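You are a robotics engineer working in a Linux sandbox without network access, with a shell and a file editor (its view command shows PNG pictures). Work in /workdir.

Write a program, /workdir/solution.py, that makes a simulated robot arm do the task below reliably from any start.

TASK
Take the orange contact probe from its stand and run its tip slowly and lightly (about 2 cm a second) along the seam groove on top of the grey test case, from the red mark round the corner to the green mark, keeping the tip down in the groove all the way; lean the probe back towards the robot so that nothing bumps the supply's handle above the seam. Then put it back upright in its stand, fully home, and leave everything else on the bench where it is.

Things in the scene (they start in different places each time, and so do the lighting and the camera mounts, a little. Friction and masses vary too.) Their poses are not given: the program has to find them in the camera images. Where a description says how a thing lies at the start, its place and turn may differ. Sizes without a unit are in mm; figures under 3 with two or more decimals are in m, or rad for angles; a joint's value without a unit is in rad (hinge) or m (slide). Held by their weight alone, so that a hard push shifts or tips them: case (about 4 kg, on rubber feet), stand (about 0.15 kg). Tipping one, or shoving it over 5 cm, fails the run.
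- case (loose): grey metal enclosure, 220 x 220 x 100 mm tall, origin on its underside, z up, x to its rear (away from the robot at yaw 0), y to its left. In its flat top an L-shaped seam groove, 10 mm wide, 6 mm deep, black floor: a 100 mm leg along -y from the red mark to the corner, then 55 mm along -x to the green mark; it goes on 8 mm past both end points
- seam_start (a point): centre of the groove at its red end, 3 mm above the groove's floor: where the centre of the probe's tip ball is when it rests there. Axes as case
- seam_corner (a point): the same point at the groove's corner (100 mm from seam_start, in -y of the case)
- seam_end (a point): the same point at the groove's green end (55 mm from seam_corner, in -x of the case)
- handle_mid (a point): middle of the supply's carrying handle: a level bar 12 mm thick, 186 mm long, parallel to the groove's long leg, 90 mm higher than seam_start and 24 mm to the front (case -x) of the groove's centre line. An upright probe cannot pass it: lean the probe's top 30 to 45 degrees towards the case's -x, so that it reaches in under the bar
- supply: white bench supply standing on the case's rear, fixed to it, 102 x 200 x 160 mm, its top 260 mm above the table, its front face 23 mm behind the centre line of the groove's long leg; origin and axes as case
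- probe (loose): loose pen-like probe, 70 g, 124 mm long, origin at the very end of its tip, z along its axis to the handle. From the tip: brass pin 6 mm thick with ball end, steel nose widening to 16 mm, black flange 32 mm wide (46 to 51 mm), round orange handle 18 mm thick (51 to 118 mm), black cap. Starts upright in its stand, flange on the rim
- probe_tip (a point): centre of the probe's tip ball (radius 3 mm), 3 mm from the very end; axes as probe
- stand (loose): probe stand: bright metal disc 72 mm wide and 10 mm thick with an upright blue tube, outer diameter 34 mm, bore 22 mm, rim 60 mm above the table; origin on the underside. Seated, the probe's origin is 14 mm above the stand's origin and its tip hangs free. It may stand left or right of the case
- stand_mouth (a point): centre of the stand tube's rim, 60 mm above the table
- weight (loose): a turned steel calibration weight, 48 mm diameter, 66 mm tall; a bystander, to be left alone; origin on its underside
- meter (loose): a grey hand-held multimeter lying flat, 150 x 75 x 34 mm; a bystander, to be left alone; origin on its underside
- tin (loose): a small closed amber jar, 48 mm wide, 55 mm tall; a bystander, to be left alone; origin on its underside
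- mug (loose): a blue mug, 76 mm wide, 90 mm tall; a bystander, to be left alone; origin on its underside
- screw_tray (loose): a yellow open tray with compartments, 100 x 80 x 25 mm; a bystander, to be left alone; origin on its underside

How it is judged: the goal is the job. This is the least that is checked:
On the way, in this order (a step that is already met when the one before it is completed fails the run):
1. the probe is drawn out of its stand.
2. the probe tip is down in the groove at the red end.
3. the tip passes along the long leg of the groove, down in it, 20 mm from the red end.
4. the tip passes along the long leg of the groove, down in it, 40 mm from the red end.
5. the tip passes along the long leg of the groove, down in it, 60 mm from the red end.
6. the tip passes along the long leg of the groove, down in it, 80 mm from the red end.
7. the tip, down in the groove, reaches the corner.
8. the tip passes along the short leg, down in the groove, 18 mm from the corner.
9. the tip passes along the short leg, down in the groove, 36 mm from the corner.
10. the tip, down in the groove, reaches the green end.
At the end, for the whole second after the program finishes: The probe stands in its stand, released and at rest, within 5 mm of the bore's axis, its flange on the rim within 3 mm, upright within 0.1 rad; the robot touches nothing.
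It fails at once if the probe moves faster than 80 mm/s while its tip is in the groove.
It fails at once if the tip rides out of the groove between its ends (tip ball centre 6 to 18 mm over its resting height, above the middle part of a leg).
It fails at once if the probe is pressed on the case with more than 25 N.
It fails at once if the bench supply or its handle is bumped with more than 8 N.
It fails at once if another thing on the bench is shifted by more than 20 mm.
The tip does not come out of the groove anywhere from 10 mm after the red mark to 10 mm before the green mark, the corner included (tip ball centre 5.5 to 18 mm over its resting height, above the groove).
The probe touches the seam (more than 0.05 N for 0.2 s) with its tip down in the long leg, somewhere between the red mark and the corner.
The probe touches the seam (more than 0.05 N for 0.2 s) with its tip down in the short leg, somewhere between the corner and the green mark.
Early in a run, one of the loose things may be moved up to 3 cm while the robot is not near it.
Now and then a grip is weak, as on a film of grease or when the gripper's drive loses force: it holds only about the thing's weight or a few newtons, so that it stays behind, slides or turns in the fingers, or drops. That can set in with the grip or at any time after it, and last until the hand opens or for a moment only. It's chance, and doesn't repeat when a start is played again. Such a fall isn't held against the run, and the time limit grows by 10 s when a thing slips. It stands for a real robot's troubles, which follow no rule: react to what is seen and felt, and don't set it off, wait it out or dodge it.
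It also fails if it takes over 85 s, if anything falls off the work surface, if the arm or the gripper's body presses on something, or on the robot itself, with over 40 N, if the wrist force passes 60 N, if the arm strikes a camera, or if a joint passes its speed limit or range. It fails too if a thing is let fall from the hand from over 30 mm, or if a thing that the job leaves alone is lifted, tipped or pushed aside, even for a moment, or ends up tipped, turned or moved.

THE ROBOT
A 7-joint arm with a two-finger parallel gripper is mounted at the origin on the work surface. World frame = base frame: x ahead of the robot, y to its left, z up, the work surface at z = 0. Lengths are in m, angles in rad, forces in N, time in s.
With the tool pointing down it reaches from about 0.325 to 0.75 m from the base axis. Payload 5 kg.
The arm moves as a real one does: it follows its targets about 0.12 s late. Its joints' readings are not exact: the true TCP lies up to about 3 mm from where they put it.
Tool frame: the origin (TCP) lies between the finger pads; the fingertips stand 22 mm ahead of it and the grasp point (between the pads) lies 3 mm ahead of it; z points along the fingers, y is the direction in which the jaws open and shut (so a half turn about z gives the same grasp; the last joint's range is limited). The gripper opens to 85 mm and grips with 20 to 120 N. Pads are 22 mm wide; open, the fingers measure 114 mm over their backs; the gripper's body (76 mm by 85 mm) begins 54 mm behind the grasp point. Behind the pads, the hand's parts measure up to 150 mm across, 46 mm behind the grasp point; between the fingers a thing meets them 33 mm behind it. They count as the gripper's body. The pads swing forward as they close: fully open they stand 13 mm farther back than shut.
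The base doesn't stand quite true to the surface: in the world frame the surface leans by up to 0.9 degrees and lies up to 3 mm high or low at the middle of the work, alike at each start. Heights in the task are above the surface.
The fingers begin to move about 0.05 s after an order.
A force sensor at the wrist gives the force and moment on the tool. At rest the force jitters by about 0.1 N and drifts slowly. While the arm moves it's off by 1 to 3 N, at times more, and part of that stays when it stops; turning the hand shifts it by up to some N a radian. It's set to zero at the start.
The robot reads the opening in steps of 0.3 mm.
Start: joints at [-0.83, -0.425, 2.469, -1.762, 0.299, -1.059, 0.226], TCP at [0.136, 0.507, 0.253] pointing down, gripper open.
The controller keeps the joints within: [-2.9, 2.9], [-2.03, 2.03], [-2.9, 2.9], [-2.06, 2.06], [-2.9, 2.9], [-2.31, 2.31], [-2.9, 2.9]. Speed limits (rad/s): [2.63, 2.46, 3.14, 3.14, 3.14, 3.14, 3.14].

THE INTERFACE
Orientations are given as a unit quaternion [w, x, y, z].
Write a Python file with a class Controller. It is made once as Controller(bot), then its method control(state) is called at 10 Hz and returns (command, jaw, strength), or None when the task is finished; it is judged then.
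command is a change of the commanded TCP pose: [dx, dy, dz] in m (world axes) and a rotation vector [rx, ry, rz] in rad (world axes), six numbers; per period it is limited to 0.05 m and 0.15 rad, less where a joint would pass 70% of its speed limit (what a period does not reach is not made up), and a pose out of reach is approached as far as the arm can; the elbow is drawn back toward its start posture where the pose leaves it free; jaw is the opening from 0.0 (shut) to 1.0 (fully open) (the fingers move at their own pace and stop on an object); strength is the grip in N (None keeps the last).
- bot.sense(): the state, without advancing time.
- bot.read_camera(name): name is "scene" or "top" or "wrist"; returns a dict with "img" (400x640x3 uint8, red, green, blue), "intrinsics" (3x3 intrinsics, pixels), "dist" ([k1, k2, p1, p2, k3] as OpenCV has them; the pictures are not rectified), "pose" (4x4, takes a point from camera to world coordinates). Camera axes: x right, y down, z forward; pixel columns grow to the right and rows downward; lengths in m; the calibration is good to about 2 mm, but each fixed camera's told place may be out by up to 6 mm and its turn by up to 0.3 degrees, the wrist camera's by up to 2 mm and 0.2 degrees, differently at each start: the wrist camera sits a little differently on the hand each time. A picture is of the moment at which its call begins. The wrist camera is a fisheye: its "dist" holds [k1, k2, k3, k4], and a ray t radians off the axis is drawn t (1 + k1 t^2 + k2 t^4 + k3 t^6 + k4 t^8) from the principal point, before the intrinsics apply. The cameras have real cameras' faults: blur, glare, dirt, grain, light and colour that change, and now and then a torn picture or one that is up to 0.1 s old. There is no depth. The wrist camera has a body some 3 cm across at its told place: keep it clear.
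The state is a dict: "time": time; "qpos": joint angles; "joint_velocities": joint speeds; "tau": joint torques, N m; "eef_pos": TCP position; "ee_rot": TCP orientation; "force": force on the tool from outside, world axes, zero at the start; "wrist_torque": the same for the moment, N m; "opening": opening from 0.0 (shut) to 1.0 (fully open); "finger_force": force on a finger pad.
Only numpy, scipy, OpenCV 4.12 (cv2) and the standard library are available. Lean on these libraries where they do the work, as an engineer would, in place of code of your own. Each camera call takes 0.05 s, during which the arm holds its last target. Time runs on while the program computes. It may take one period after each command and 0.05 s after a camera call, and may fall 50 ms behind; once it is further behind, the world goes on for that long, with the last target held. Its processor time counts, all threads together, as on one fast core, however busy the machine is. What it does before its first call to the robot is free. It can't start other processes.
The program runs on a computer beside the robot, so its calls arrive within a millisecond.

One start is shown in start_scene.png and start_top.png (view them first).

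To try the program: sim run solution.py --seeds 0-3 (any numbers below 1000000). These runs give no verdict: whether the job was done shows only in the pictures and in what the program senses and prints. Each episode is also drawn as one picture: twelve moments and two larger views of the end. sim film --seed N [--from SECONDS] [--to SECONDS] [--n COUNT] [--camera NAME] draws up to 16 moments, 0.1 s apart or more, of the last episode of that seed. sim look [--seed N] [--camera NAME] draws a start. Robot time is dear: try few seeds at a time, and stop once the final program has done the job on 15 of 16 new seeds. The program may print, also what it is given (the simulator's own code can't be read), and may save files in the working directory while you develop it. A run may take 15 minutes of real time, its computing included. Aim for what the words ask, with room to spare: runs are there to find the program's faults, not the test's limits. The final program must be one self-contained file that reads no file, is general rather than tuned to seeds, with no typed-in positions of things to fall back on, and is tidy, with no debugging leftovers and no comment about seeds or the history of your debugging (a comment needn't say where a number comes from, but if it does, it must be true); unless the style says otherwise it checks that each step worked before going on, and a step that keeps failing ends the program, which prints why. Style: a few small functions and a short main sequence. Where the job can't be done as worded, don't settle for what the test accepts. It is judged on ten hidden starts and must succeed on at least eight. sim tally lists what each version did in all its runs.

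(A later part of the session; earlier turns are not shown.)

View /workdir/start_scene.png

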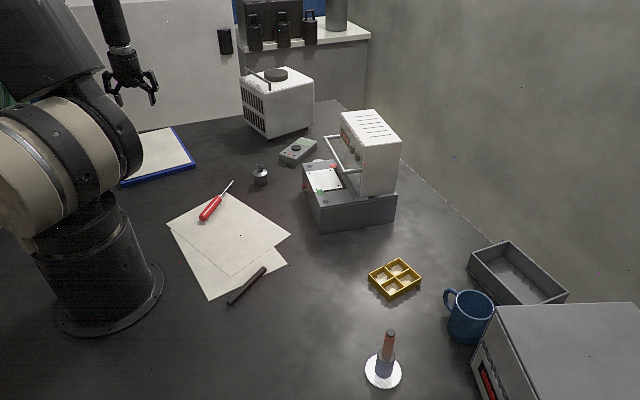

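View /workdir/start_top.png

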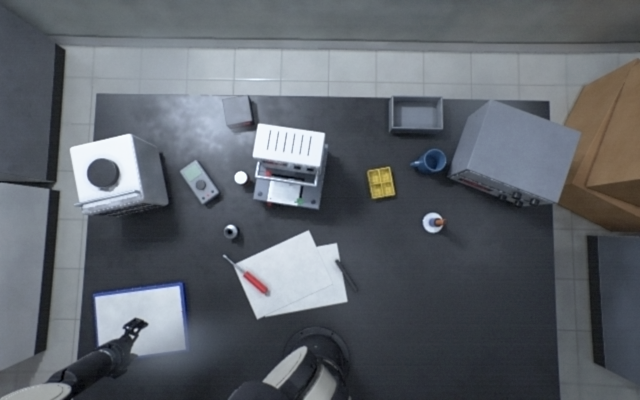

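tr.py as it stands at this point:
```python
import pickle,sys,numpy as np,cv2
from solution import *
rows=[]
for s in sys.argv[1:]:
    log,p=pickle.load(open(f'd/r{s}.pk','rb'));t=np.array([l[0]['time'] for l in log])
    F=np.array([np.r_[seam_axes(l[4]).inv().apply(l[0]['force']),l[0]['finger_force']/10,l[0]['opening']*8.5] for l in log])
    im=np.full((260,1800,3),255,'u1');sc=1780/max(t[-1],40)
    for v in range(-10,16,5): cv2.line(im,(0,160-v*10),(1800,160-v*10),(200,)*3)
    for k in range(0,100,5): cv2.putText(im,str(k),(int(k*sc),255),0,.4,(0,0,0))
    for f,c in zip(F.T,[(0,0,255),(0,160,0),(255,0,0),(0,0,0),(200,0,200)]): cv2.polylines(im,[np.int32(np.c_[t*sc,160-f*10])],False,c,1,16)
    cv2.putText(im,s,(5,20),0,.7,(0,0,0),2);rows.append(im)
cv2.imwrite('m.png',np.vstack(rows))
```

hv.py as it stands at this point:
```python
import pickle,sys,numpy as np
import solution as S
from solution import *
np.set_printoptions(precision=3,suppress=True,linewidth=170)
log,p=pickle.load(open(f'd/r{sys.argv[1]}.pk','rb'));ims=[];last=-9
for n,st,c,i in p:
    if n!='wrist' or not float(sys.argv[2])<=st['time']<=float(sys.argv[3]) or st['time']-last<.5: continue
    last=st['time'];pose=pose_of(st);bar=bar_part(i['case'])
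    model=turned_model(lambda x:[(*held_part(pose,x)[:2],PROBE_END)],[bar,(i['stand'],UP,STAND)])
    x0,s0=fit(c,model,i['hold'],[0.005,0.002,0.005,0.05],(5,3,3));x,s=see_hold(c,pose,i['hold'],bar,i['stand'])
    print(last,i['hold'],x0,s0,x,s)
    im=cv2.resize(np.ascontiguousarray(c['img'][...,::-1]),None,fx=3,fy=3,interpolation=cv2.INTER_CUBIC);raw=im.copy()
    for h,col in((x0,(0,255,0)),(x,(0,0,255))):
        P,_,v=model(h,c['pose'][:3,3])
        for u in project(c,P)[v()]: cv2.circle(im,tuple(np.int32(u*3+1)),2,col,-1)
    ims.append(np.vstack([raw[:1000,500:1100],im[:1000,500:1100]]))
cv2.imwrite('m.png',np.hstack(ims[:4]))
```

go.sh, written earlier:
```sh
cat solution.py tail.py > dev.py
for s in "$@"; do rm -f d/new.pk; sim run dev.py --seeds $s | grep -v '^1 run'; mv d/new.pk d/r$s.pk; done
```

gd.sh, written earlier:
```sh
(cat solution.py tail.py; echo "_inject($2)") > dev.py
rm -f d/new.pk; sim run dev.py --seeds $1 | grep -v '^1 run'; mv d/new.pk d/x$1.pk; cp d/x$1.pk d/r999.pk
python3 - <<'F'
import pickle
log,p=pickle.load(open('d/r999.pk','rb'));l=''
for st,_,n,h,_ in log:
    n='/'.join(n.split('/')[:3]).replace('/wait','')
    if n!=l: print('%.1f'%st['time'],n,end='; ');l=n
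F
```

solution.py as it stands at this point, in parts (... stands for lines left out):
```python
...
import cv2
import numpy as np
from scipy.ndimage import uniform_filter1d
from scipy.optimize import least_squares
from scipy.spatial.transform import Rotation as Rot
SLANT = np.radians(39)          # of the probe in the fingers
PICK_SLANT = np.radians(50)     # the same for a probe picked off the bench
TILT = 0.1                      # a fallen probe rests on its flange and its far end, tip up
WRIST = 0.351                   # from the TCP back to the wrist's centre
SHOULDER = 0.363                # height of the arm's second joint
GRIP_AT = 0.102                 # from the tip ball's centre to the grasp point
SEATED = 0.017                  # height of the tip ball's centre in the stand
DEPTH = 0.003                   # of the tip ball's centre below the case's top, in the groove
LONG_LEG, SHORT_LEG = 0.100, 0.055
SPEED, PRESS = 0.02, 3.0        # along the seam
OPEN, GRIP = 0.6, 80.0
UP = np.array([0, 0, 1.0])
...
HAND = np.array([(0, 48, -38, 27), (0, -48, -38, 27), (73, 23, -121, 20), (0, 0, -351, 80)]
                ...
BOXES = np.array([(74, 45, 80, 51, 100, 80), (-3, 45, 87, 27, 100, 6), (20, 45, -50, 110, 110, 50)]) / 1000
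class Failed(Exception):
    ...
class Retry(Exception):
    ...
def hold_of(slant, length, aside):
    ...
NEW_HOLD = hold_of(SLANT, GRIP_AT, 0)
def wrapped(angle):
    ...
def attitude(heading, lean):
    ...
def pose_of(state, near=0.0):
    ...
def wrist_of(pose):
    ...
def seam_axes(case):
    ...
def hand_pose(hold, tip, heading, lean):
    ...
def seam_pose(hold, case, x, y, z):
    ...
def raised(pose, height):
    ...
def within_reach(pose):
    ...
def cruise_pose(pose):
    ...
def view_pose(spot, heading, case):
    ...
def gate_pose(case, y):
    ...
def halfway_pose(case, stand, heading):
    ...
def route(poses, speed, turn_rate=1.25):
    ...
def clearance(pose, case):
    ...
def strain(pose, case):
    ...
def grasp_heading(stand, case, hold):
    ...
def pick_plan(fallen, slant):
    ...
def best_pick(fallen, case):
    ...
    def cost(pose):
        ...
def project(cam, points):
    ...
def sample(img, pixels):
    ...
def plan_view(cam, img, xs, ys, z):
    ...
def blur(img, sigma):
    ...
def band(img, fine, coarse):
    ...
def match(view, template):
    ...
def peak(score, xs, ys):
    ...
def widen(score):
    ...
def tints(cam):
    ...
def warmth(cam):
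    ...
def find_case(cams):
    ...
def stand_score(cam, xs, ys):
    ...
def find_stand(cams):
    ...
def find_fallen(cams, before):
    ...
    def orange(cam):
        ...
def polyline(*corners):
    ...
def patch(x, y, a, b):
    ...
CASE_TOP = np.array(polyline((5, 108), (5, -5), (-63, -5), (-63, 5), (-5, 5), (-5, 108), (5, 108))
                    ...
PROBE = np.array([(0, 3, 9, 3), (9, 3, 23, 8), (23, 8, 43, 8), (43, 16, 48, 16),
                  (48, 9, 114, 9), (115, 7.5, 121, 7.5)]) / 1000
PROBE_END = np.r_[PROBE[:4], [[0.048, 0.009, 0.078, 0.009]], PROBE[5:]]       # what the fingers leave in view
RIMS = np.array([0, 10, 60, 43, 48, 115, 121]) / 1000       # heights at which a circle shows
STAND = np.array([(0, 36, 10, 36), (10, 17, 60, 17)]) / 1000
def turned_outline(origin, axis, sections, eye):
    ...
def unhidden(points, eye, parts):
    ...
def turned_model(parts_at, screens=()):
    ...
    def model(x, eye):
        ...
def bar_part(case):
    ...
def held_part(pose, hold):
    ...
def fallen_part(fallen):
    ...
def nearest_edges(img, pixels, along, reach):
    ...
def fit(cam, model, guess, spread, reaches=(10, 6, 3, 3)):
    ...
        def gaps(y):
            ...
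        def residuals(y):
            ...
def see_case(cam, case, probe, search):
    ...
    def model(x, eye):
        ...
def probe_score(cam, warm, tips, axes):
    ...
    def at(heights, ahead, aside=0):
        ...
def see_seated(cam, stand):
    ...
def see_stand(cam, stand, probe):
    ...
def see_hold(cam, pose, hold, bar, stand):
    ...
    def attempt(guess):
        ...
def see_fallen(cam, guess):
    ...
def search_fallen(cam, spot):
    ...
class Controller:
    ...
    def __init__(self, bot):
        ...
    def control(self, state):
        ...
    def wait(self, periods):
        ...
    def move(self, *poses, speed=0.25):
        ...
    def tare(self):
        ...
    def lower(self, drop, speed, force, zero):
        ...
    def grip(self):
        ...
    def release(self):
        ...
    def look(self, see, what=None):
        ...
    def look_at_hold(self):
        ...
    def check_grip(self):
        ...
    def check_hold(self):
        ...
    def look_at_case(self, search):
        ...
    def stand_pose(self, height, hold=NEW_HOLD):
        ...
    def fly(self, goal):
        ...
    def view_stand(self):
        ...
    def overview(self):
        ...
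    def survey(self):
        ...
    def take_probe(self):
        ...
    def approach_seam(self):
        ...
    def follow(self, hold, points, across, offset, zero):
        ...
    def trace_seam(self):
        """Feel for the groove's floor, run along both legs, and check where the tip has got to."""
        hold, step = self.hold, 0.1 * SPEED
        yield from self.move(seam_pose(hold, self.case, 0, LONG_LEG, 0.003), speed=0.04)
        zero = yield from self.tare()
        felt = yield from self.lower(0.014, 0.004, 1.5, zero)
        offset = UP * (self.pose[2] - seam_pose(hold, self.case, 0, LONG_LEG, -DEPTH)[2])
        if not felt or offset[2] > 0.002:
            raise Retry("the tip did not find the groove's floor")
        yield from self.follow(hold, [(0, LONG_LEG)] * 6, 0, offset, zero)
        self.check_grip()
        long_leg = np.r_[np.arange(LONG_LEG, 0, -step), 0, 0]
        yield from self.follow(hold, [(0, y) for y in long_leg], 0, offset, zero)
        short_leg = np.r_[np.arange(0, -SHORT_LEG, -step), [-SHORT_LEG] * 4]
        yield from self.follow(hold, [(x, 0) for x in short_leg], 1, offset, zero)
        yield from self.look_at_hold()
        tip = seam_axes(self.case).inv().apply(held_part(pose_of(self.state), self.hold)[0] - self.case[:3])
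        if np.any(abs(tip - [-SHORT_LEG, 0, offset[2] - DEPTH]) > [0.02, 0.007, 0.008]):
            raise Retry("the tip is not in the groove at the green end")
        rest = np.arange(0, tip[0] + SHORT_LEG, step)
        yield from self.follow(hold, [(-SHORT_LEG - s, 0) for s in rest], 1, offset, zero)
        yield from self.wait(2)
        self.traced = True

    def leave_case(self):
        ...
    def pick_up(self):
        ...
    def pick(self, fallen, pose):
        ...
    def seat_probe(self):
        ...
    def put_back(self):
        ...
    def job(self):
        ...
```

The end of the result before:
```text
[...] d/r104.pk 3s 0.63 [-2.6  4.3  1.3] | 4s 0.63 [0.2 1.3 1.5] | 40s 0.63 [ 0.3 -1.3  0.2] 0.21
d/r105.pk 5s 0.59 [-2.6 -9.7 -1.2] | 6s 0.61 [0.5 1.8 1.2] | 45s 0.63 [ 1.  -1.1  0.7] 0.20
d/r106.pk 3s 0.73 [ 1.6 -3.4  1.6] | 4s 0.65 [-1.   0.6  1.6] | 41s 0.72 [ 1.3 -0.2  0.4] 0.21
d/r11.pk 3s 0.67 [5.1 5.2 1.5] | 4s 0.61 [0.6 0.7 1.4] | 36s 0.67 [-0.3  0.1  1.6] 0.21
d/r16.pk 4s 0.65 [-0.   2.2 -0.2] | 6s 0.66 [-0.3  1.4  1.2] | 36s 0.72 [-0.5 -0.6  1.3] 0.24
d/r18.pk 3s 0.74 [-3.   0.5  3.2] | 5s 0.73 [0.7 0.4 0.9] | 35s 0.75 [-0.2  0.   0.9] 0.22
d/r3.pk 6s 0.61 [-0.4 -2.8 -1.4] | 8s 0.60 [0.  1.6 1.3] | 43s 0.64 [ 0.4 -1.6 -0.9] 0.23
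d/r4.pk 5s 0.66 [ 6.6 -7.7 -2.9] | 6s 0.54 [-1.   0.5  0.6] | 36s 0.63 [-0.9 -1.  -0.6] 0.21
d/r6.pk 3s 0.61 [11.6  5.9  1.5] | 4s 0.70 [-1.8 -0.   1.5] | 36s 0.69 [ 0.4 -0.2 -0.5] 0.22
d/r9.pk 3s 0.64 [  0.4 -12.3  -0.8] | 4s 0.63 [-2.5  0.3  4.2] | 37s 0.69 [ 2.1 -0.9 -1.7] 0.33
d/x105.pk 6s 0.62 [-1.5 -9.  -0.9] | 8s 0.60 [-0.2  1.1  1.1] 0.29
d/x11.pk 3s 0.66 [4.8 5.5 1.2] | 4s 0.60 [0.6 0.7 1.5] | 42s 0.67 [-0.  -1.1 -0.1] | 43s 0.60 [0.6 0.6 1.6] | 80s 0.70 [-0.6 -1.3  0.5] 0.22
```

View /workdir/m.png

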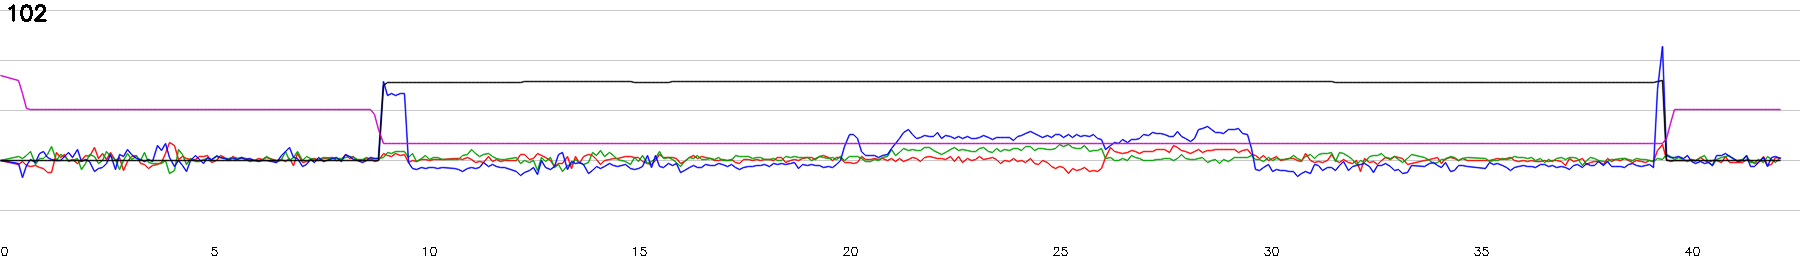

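```bash
cd /workdir && cat >> tail.py <<'F'
def _slack(delay,jaw,dur):
    c=Controller.control;st={}
    def control(s,state):
        r=c(s,state)
        if r is not None and s.log[-1][2].startswith('trace_seam/follow'): st.setdefault('t',state['time']+delay)
        if r is not None and st.get('t',999)<state['time']<st.get('t',999)+dur and r[1]==0: r=(r[0],jaw,20)
        return r
    Controller.control=control
F
sed 's/_inject(\$2)/_slack($2,$3,$4)/' gd.sh > gs.sh; bash gs.sh 100 2.5 0.207 5; python3 tr.py 999
```

View /workdir/m.png

```text
seed 100: ran (41.47 s, 0.92 s of it while the program computed)
  peaks (forces smoothed over 0.04 s; joint_speed as a share of its limit): {'wrist_N': 11.23, 'joint_speed': 0.36}
  printed:
    Done: the seam is traced and the probe is back in its stand.
    see_fallen  | see_case 0.82 0.67 | see_hold 0.65 0.79 0.83 0.62 0.82 0.76 0.80 | see_seated 0.73 0.66 0.74 | see_stand 0.83 | 
    hold (64.1 81.4 38) (64.3 81.5 39) (64.4 81.6 39) (64.1 82.3 39) (67.2 79.4 41) (66.5 80.0 40) (66.5 79.8 40)
    WEAK 20.2833 25.0833 49
seed 100 drawn, picture: /workdir/pics/film_57_100.png
0.0 survey/view_stand/fly; 2.5 take_probe/move; 5.4 take_probe/grip; 6.1 take_probe/move; 7.2 approach_seam/move; 14.0 trace_seam/move; 15.2 trace_seam/tare; 15.5 trace_seam/lower; 17.6 trace_seam/follow; 26.8 trace_seam; 27.0 put_back/leave_case/move; 31.4 put_back/seat_probe/move; 33.7 put_back/seat_probe/tare; 34.0 put_back/seat_probe/lower; 37.1 put_back/seat_probe/release; 37.7 put_back/seat_probe/move; 39.0 put_back/view_stand/fly; 39.9 ;
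```

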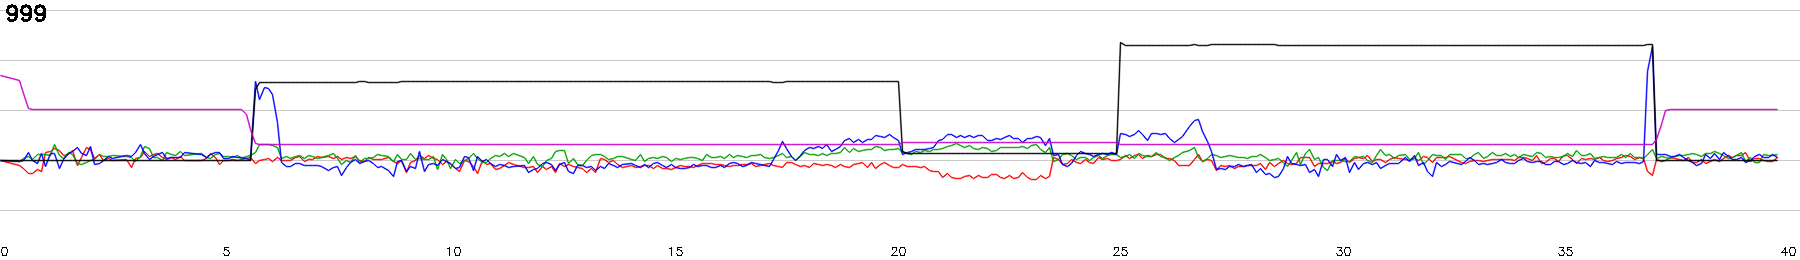

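```bash
cd /workdir && bash go.sh 300 301 302 303 && python3 tr.py 300 301 302 303
```

View /workdir/m.png

```text
seed 300: ran (44.82 s, 1.07 s of it while the program computed)
  peaks (forces smoothed over 0.04 s; joint_speed as a share of its limit): {'wrist_N': 8.35, 'joint_speed': 0.35}
  printed:
    Done: the seam is traced and the probe is back in its stand.
    see_fallen  | see_case 0.98 0.70 | see_hold 0.72 0.77 0.75 0.65 0.71 0.69 0.71 | see_seated 0.74 0.61 0.78 | see_stand 0.69 | 
    hold (64.5 82.2 40) (63.9 82.4 39) (63.6 82.3 39) (63.3 82.9 39) (64.4 81.5 40) (63.9 81.3 39) (63.9 81.3 39)
seed 300 drawn, picture: /workdir/pics/film_58_300.png
seed 301: ran (42.95 s, 1.0 s of it while the program computed)
  peaks (forces smoothed over 0.04 s; joint_speed as a share of its limit): {'wrist_N': 17.7, 'joint_speed': 0.56}
  printed:
    Done: the seam is traced and the probe is back in its stand.
    see_fallen  | see_case 0.92 0.66 | see_hold 0.71 0.70 0.83 0.77 0.86 0.74 0.74 | see_seated 0.67 0.59 0.66 | see_stand 0.63 | 
    hold (65.0 81.3 40) (64.1 81.7 39) (64.0 82.3 39) (63.8 82.0 39) (65.4 81.2 40) (64.1 81.1 38) (64.0 81.7 39)
seed 301 drawn, picture: /workdir/pics/film_59_301.png
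seed 302: ran (42.05 s, 1.2 s of it while the program computed)
  peaks (forces smoothed over 0.04 s; joint_speed as a share of its limit): {'wrist_N': 11.68, 'joint_speed': 0.33}
  printed:
    Done: the seam is traced and the probe is back in its stand.
    see_fallen  | see_case 0.93 0.57 | see_hold 0.65 0.63 0.69 0.72 0.84 0.71 0.72 | see_seated 0.74 0.76 0.72 | see_stand 0.81 | 
    hold (64.8 76.1 39) (64.3 76.8 38) (64.0 80.6 39) (64.5 81.8 40) (65.8 80.5 40) (64.2 81.2 39) (64.2 81.3 39)
seed 302 drawn, picture: /workdir/pics/film_60_302.png
seed 303: ran (44.27 s, 1.32 s of it while the program computed)
  peaks (forces smoothed over 0.04 s; joint_speed as a share of its limit): {'wrist_N': 8.05, 'joint_speed': 0.44}
  printed:
    Done: the seam is traced and the probe is back in its stand.
    see_fallen  | see_case 0.99 0.68 | see_hold 0.65 0.72 0.76 0.59 0.73 0.73 0.68 | see_seated 0.69 0.57 0.69 | see_stand 0.79 | 
    hold (62.8 77.4 39) (62.8 77.6 39) (62.8 78.2 40) (62.2 78.3 39) (63.4 77.4 40) (63.0 77.4 39) (62.9 77.6 40)
seed 303 drawn, picture: /workdir/pics/film_61_303.png
```

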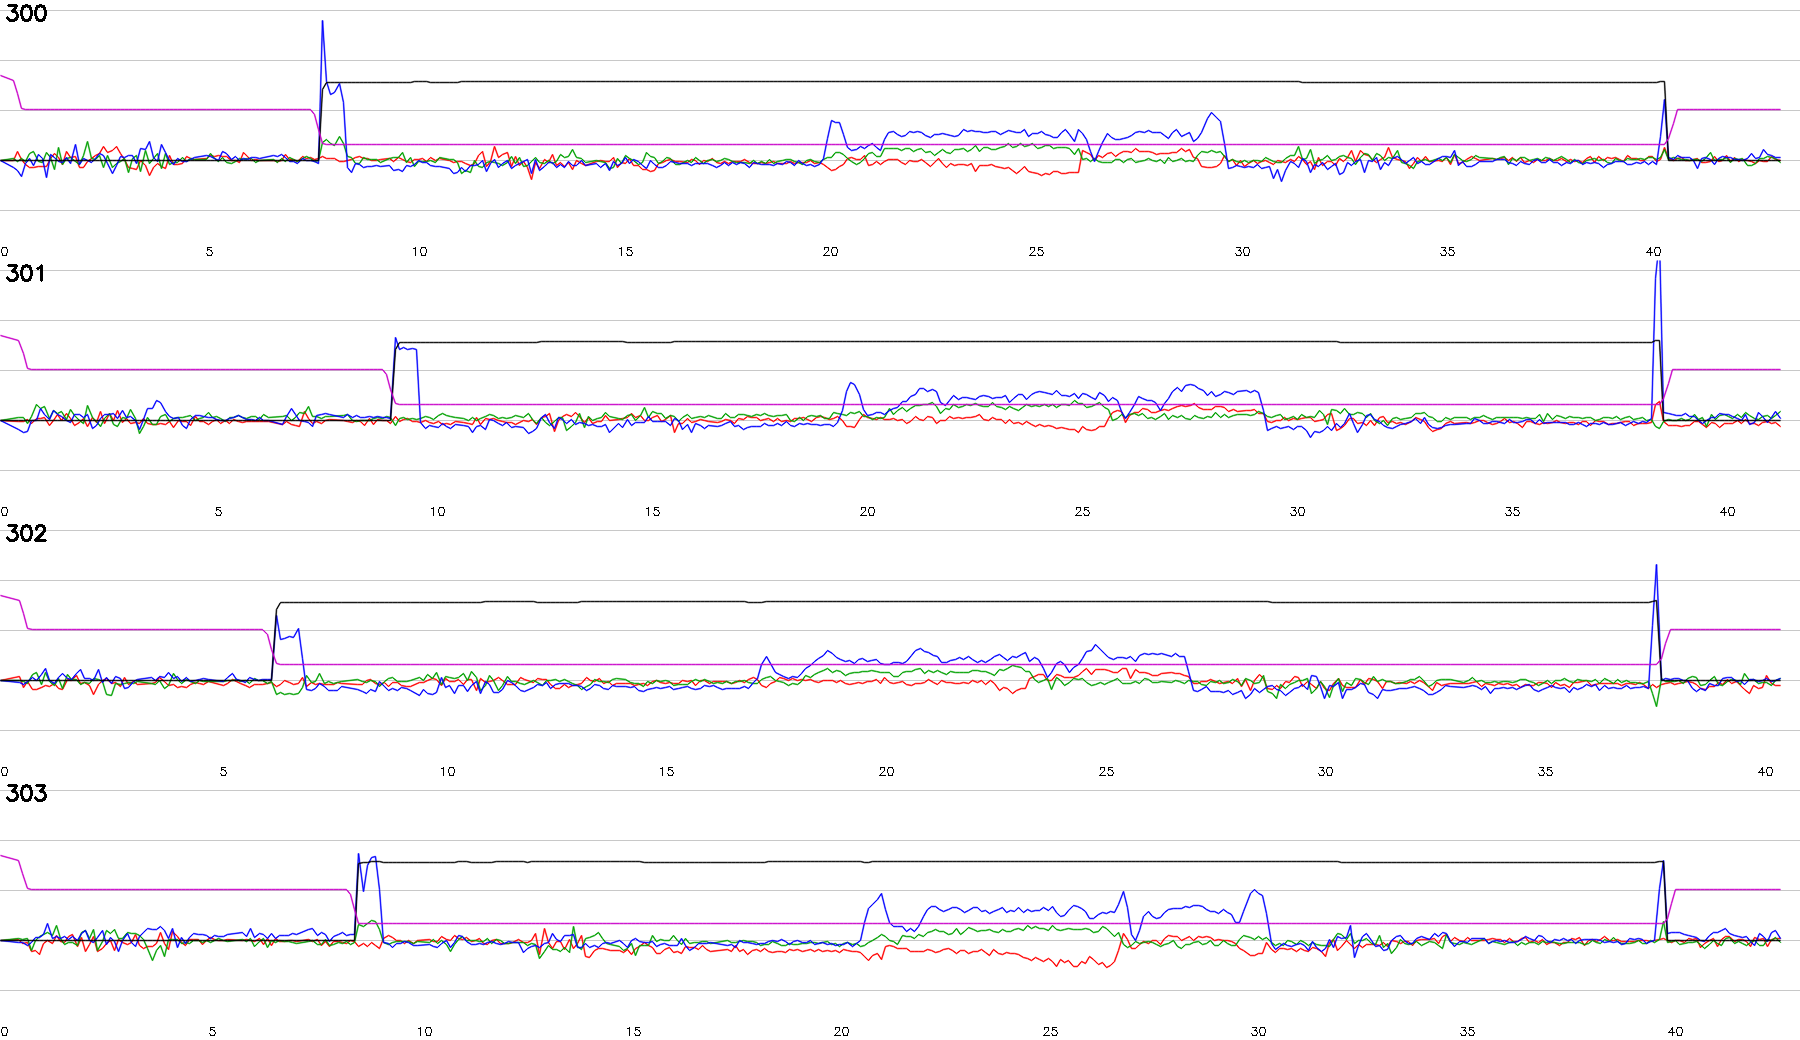

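```bash
cd /workdir && python3 hv.py 302 6 16; cp m.png m1.png; python3 hv.py 303 8 18; python3 -c "
import cv2,numpy as np
a,b=cv2.imread('m1.png'),cv2.imread('m.png');cv2.imwrite('m.png',np.vstack([a[1150:2000],b[1150:2000]]))"
```

View /workdir/m.png

```text
7.7833 [0.064 0.    0.082 0.681] [ 0.065 -0.     0.082  0.689] 0.5955056179775281 [0.065 0.    0.076 0.68 ] 0.6483516483516484
9.3417 [0.065 0.    0.076 0.68 ] [0.064 0.001 0.077 0.668] 0.6347826086956522 [0.064 0.001 0.077 0.668] 0.6347826086956522
11.9417 [0.064 0.001 0.077 0.668] [0.064 0.    0.081 0.672] 0.6869565217391305 [0.064 0.    0.081 0.672] 0.6869565217391305
14.0417 [0.064 0.    0.081 0.672] [ 0.065 -0.     0.082  0.694] 0.7222222222222222 [ 0.065 -0.     0.082  0.694] 0.7222222222222222
10.0083 [0.064 0.    0.082 0.681] [0.061 0.    0.083 0.65 ] 0.611764705882353 [0.063 0.001 0.077 0.682] 0.651685393258427
12.3 [0.063 0.001 0.077 0.682] [0.063 0.001 0.078 0.686] 0.7217391304347827 [0.063 0.001 0.078 0.686] 0.7217391304347827
14.65 [0.063 0.001 0.078 0.686] [0.063 0.001 0.078 0.694] 0.7565217391304347 [0.063 0.001 0.078 0.694] 0.7565217391304347
17.05 [0.063 0.001 0.078 0.694] [0.062 0.001 0.078 0.684] 0.5915492957746479 [0.062 0.001 0.078 0.684] 0.5915492957746479
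```

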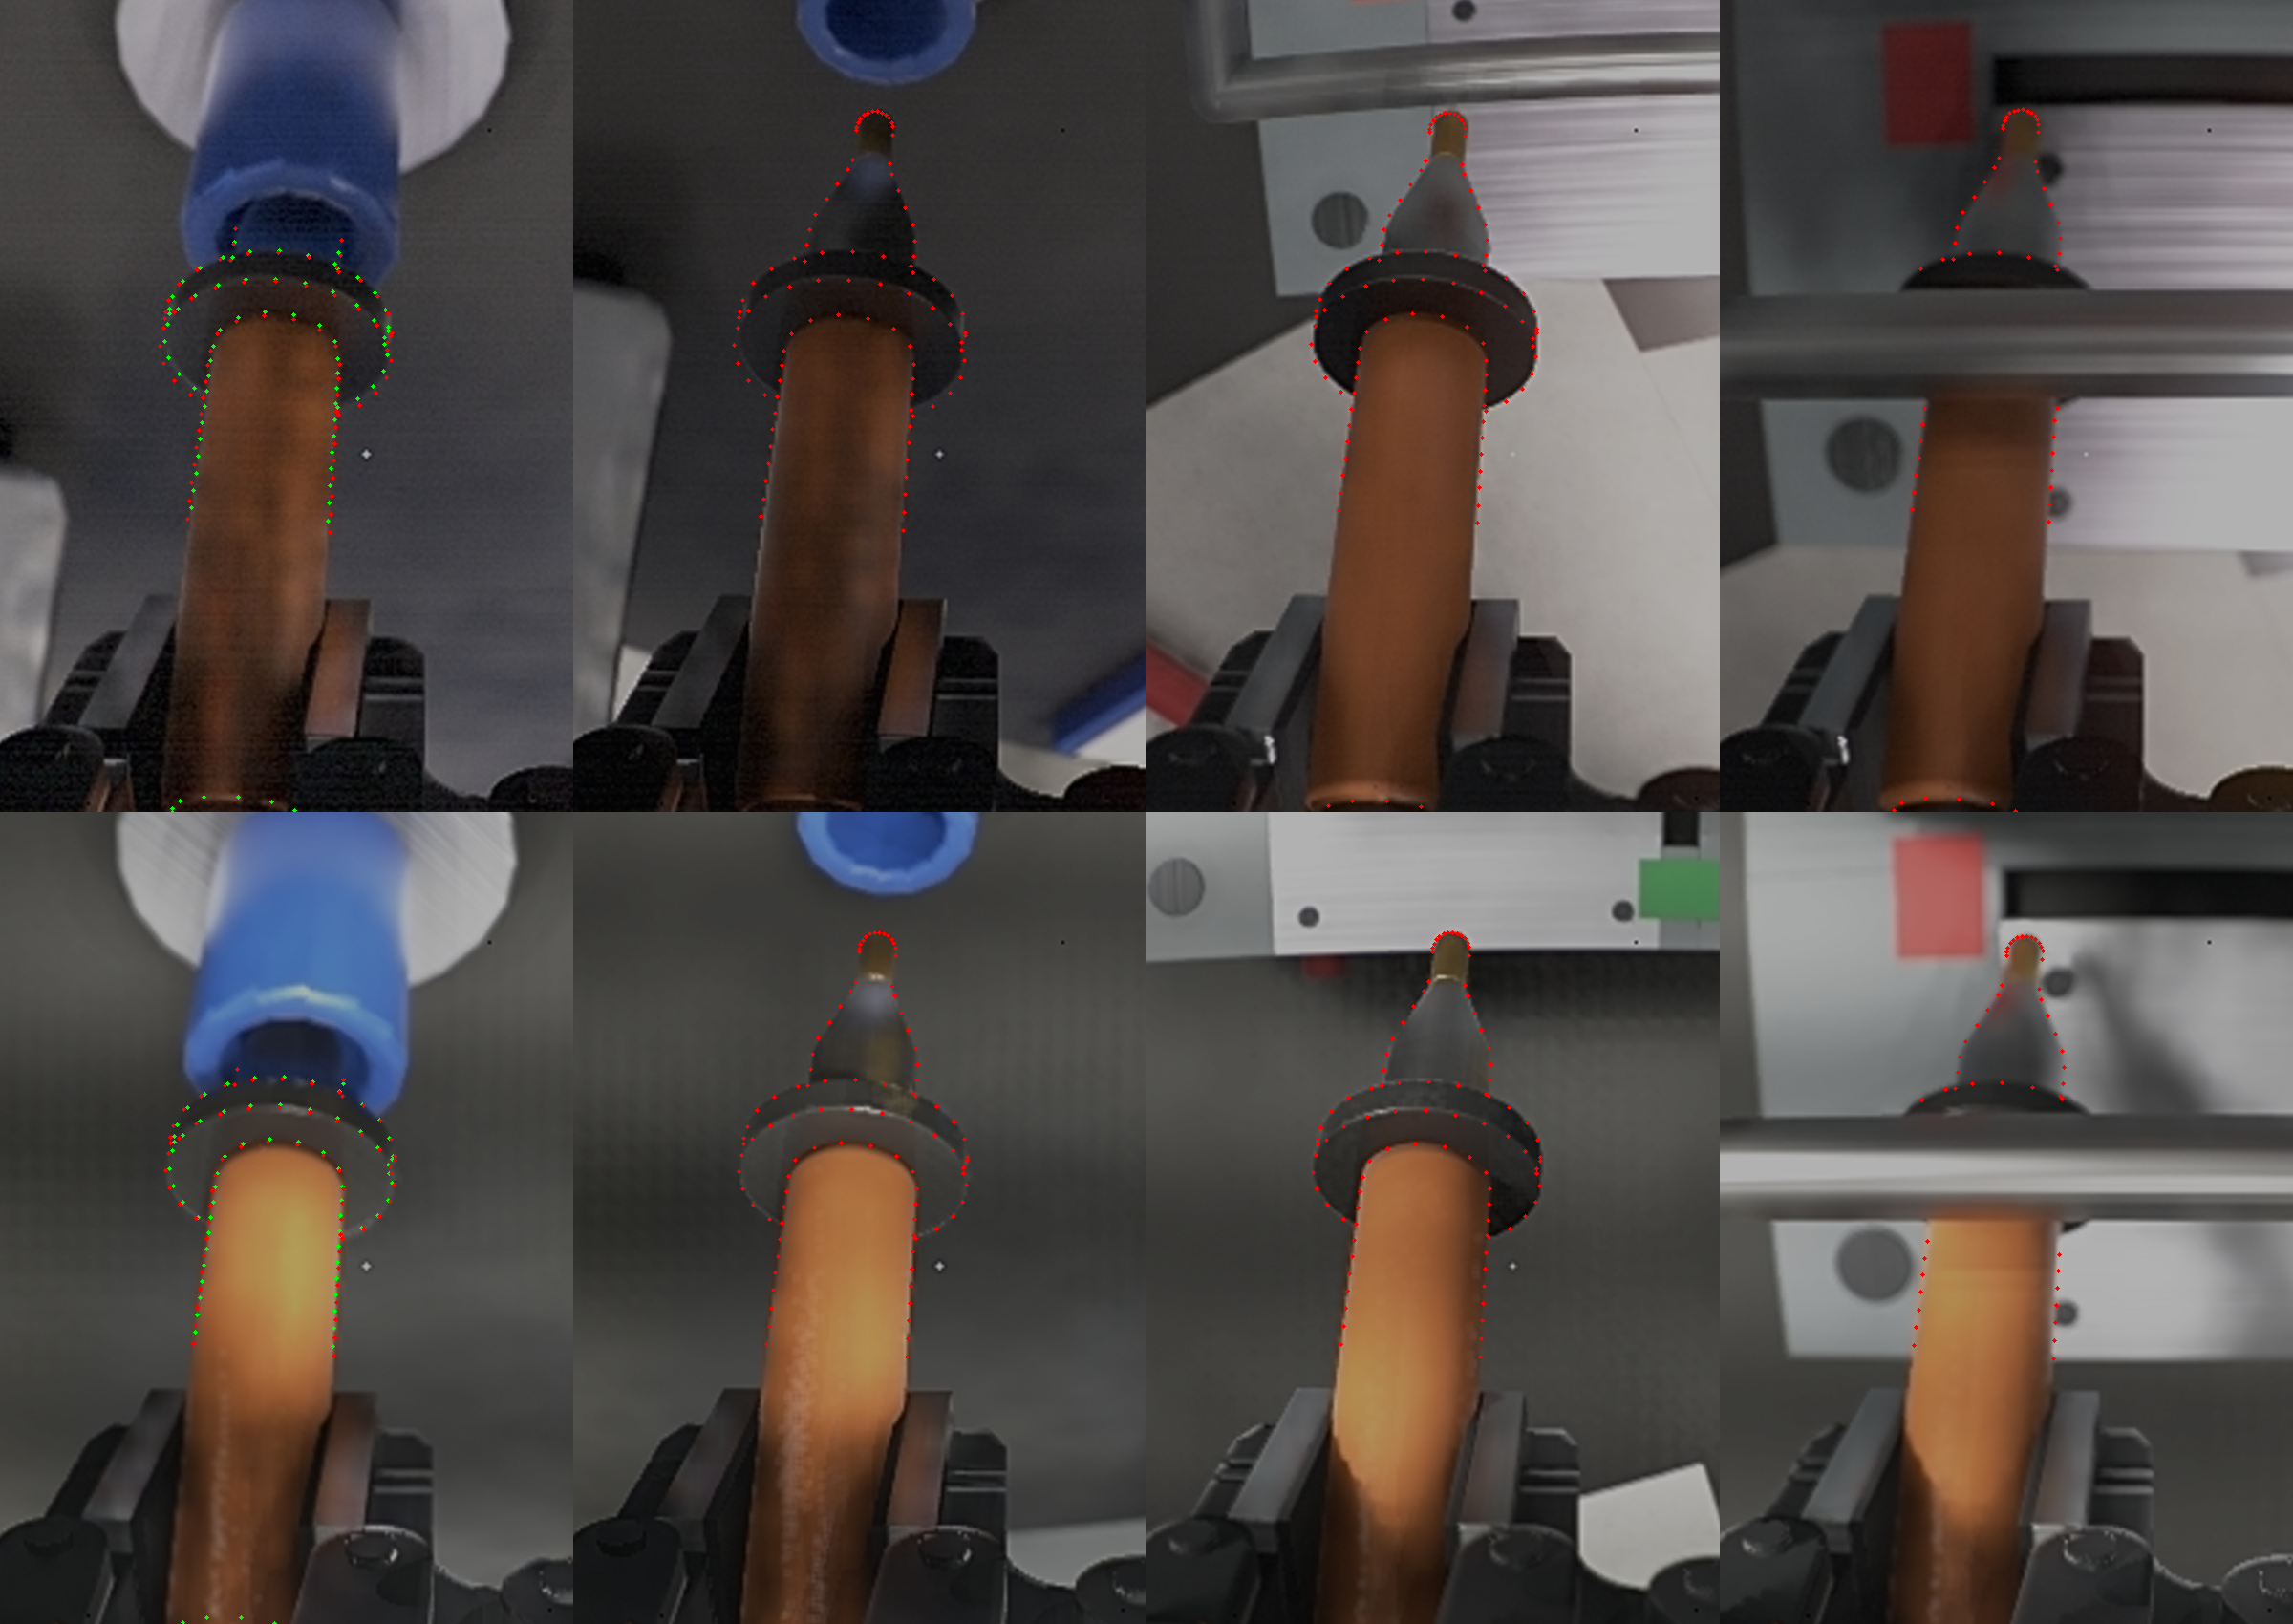

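```bash
cd /workdir && python3 - <<'F'
import pickle,numpy as np,glob
from solution import *
np.set_printoptions(precision=1,suppress=True)
for f in sorted(glob.glob('d/r*.pk')):
    log,p=pickle.load(open(f,'rb'))
    for a,b in zip(log,log[1:]):
        if 'trace_seam/lower' in a[2] and 'follow' in b[2]:
            hold,case=a[3],a[4];o=a[1][2]-seam_pose(hold,case,0,LONG_LEG,-DEPTH)[2]
            print(f,'hold',hold[:3]*1e3,'off %.1f'%(o*1e3),'off with nominal z %.1f'%((o+hold[2]-NEW_HOLD[2])*1e3),'casez %.1f'%(case[2]*1e3),end=' ')
    e=[l for l in log if 'trace_seam/follow' in l[2]]
    if e: l=e[-1];print('end',seam_axes(l[4]).inv().apply(held_part(pose_of(l[0]),l[3])[0]-l[4][:3])*1e3)
F
```

```text
d/r1.pk hold [63.3 -1.4 83.4] off -2.8 off with nominal z -1.7 casez 102.3 end [-54.7   0.2  -5.1]
d/r100.pk hold [64.1 -0.7 84.1] off -3.6 off with nominal z -1.7 casez 102.2 end [-53.9   0.3  -5. ]
d/r101.pk hold [63.9 -0.5 82. ] off -3.2 off with nominal z -3.5 casez 102.7 end [-54.1   0.2  -5.2]
d/r102.pk hold [64.2 -0.7 82. ] off -0.8 off with nominal z -1.1 casez 100.4 end [-54.1   0.   -4.4]
d/r103.pk hold [63.2  0.2 82.8] off -2.0 off with nominal z -1.4 casez 102.6 end [-54.4  -0.4  -5.4]
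d/r104.pk hold [63.4 -0.9 83.9] off -2.8 off with nominal z -1.2 casez 102.1 end [-54.4   0.3  -4.8]
d/r105.pk hold [64.2  0.3 84.7] off -2.8 off with nominal z -0.4 casez 102.3 end [-54.2   0.2  -5. ]
d/r106.pk hold [63.5 -0.8 85.4] off -3.6 off with nominal z -0.5 casez 101.9 end [-54.   -0.   -4.4]
d/r3.pk hold [64.2 -0.8 81.2] off -0.8 off with nominal z -1.9 casez 102.3 end [-53.7  -0.6  -3.5]
d/r300.pk hold [63.3  0.2 82.9] off -2.0 off with nominal z -1.4 casez 102.8 end [-53.9   0.4  -3.8]
d/r301.pk hold [63.8 -0.7 82. ] off -0.0 off with nominal z -0.2 casez 101.3 end [-53.4  -0.   -3.4]
d/r302.pk hold [64.5 -0.2 81.8] off -0.8 off with nominal z -1.3 casez 101.8 end [-53.5   0.2  -3.6]
d/r303.pk hold [62.2  0.6 78.3] off -1.2 off with nominal z -5.2 casez 101.2 end [-53.7   0.3  -3.4]
d/r999.pk hold [64.1 -0.4 82.3] off -1.2 off with nominal z -1.2 casez 102.0 end [-52.    0.3  -3.6]
```

```bash
cd /workdir && sed -i 's/if not felt or offset\[2\] > 0.002:/if not felt or offset[2] > DEPTH:/' solution.py && awk 'length>120' solution.py; grep -n "DBG\|seed\|pickle\|open(" solution.py; md5sum solution.py; sim run solution.py --seeds 400-403
```

```text
477079c7f1f0fac7bfa9af7be1589666  solution.py
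seed 400: ran (41.39 s, 1.24 s of it while the program computed)
  peaks (forces smoothed over 0.04 s; joint_speed as a share of its limit): {'wrist_N': 21.0, 'joint_speed': 0.38}
  printed:
    Done: the seam is traced and the probe is back in its stand.
seed 401: ran (41.55 s, 0.8 s of it while the program computed)
  peaks (forces smoothed over 0.04 s; joint_speed as a share of its limit): {'wrist_N': 19.89, 'joint_speed': 0.41}
  printed:
    Done: the seam is traced and the probe is back in its stand.
seed 402: ran (44.54 s, 0.79 s of it while the program computed)
  peaks (forces smoothed over 0.04 s; joint_speed as a share of its limit): {'wrist_N': 11.49, 'joint_speed': 0.3}
  printed:
    Done: the seam is traced and the probe is back in its stand.
seed 403: ran (41.35 s, 1.25 s of it while the program computed)
  peaks (forces smoothed over 0.04 s; joint_speed as a share of its limit): {'wrist_N': 9.7, 'joint_speed': 0.45}
  printed:
    Done: the seam is traced and the probe is back in its stand.
seed 400 drawn, picture: /workdir/pics/film_65_400.png
seed 401 drawn, picture: /workdir/pics/film_65_401.png
seed 402 drawn, picture: /workdir/pics/film_65_402.png
seed 403 drawn, picture: /workdir/pics/film_65_403.png
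4 run
```

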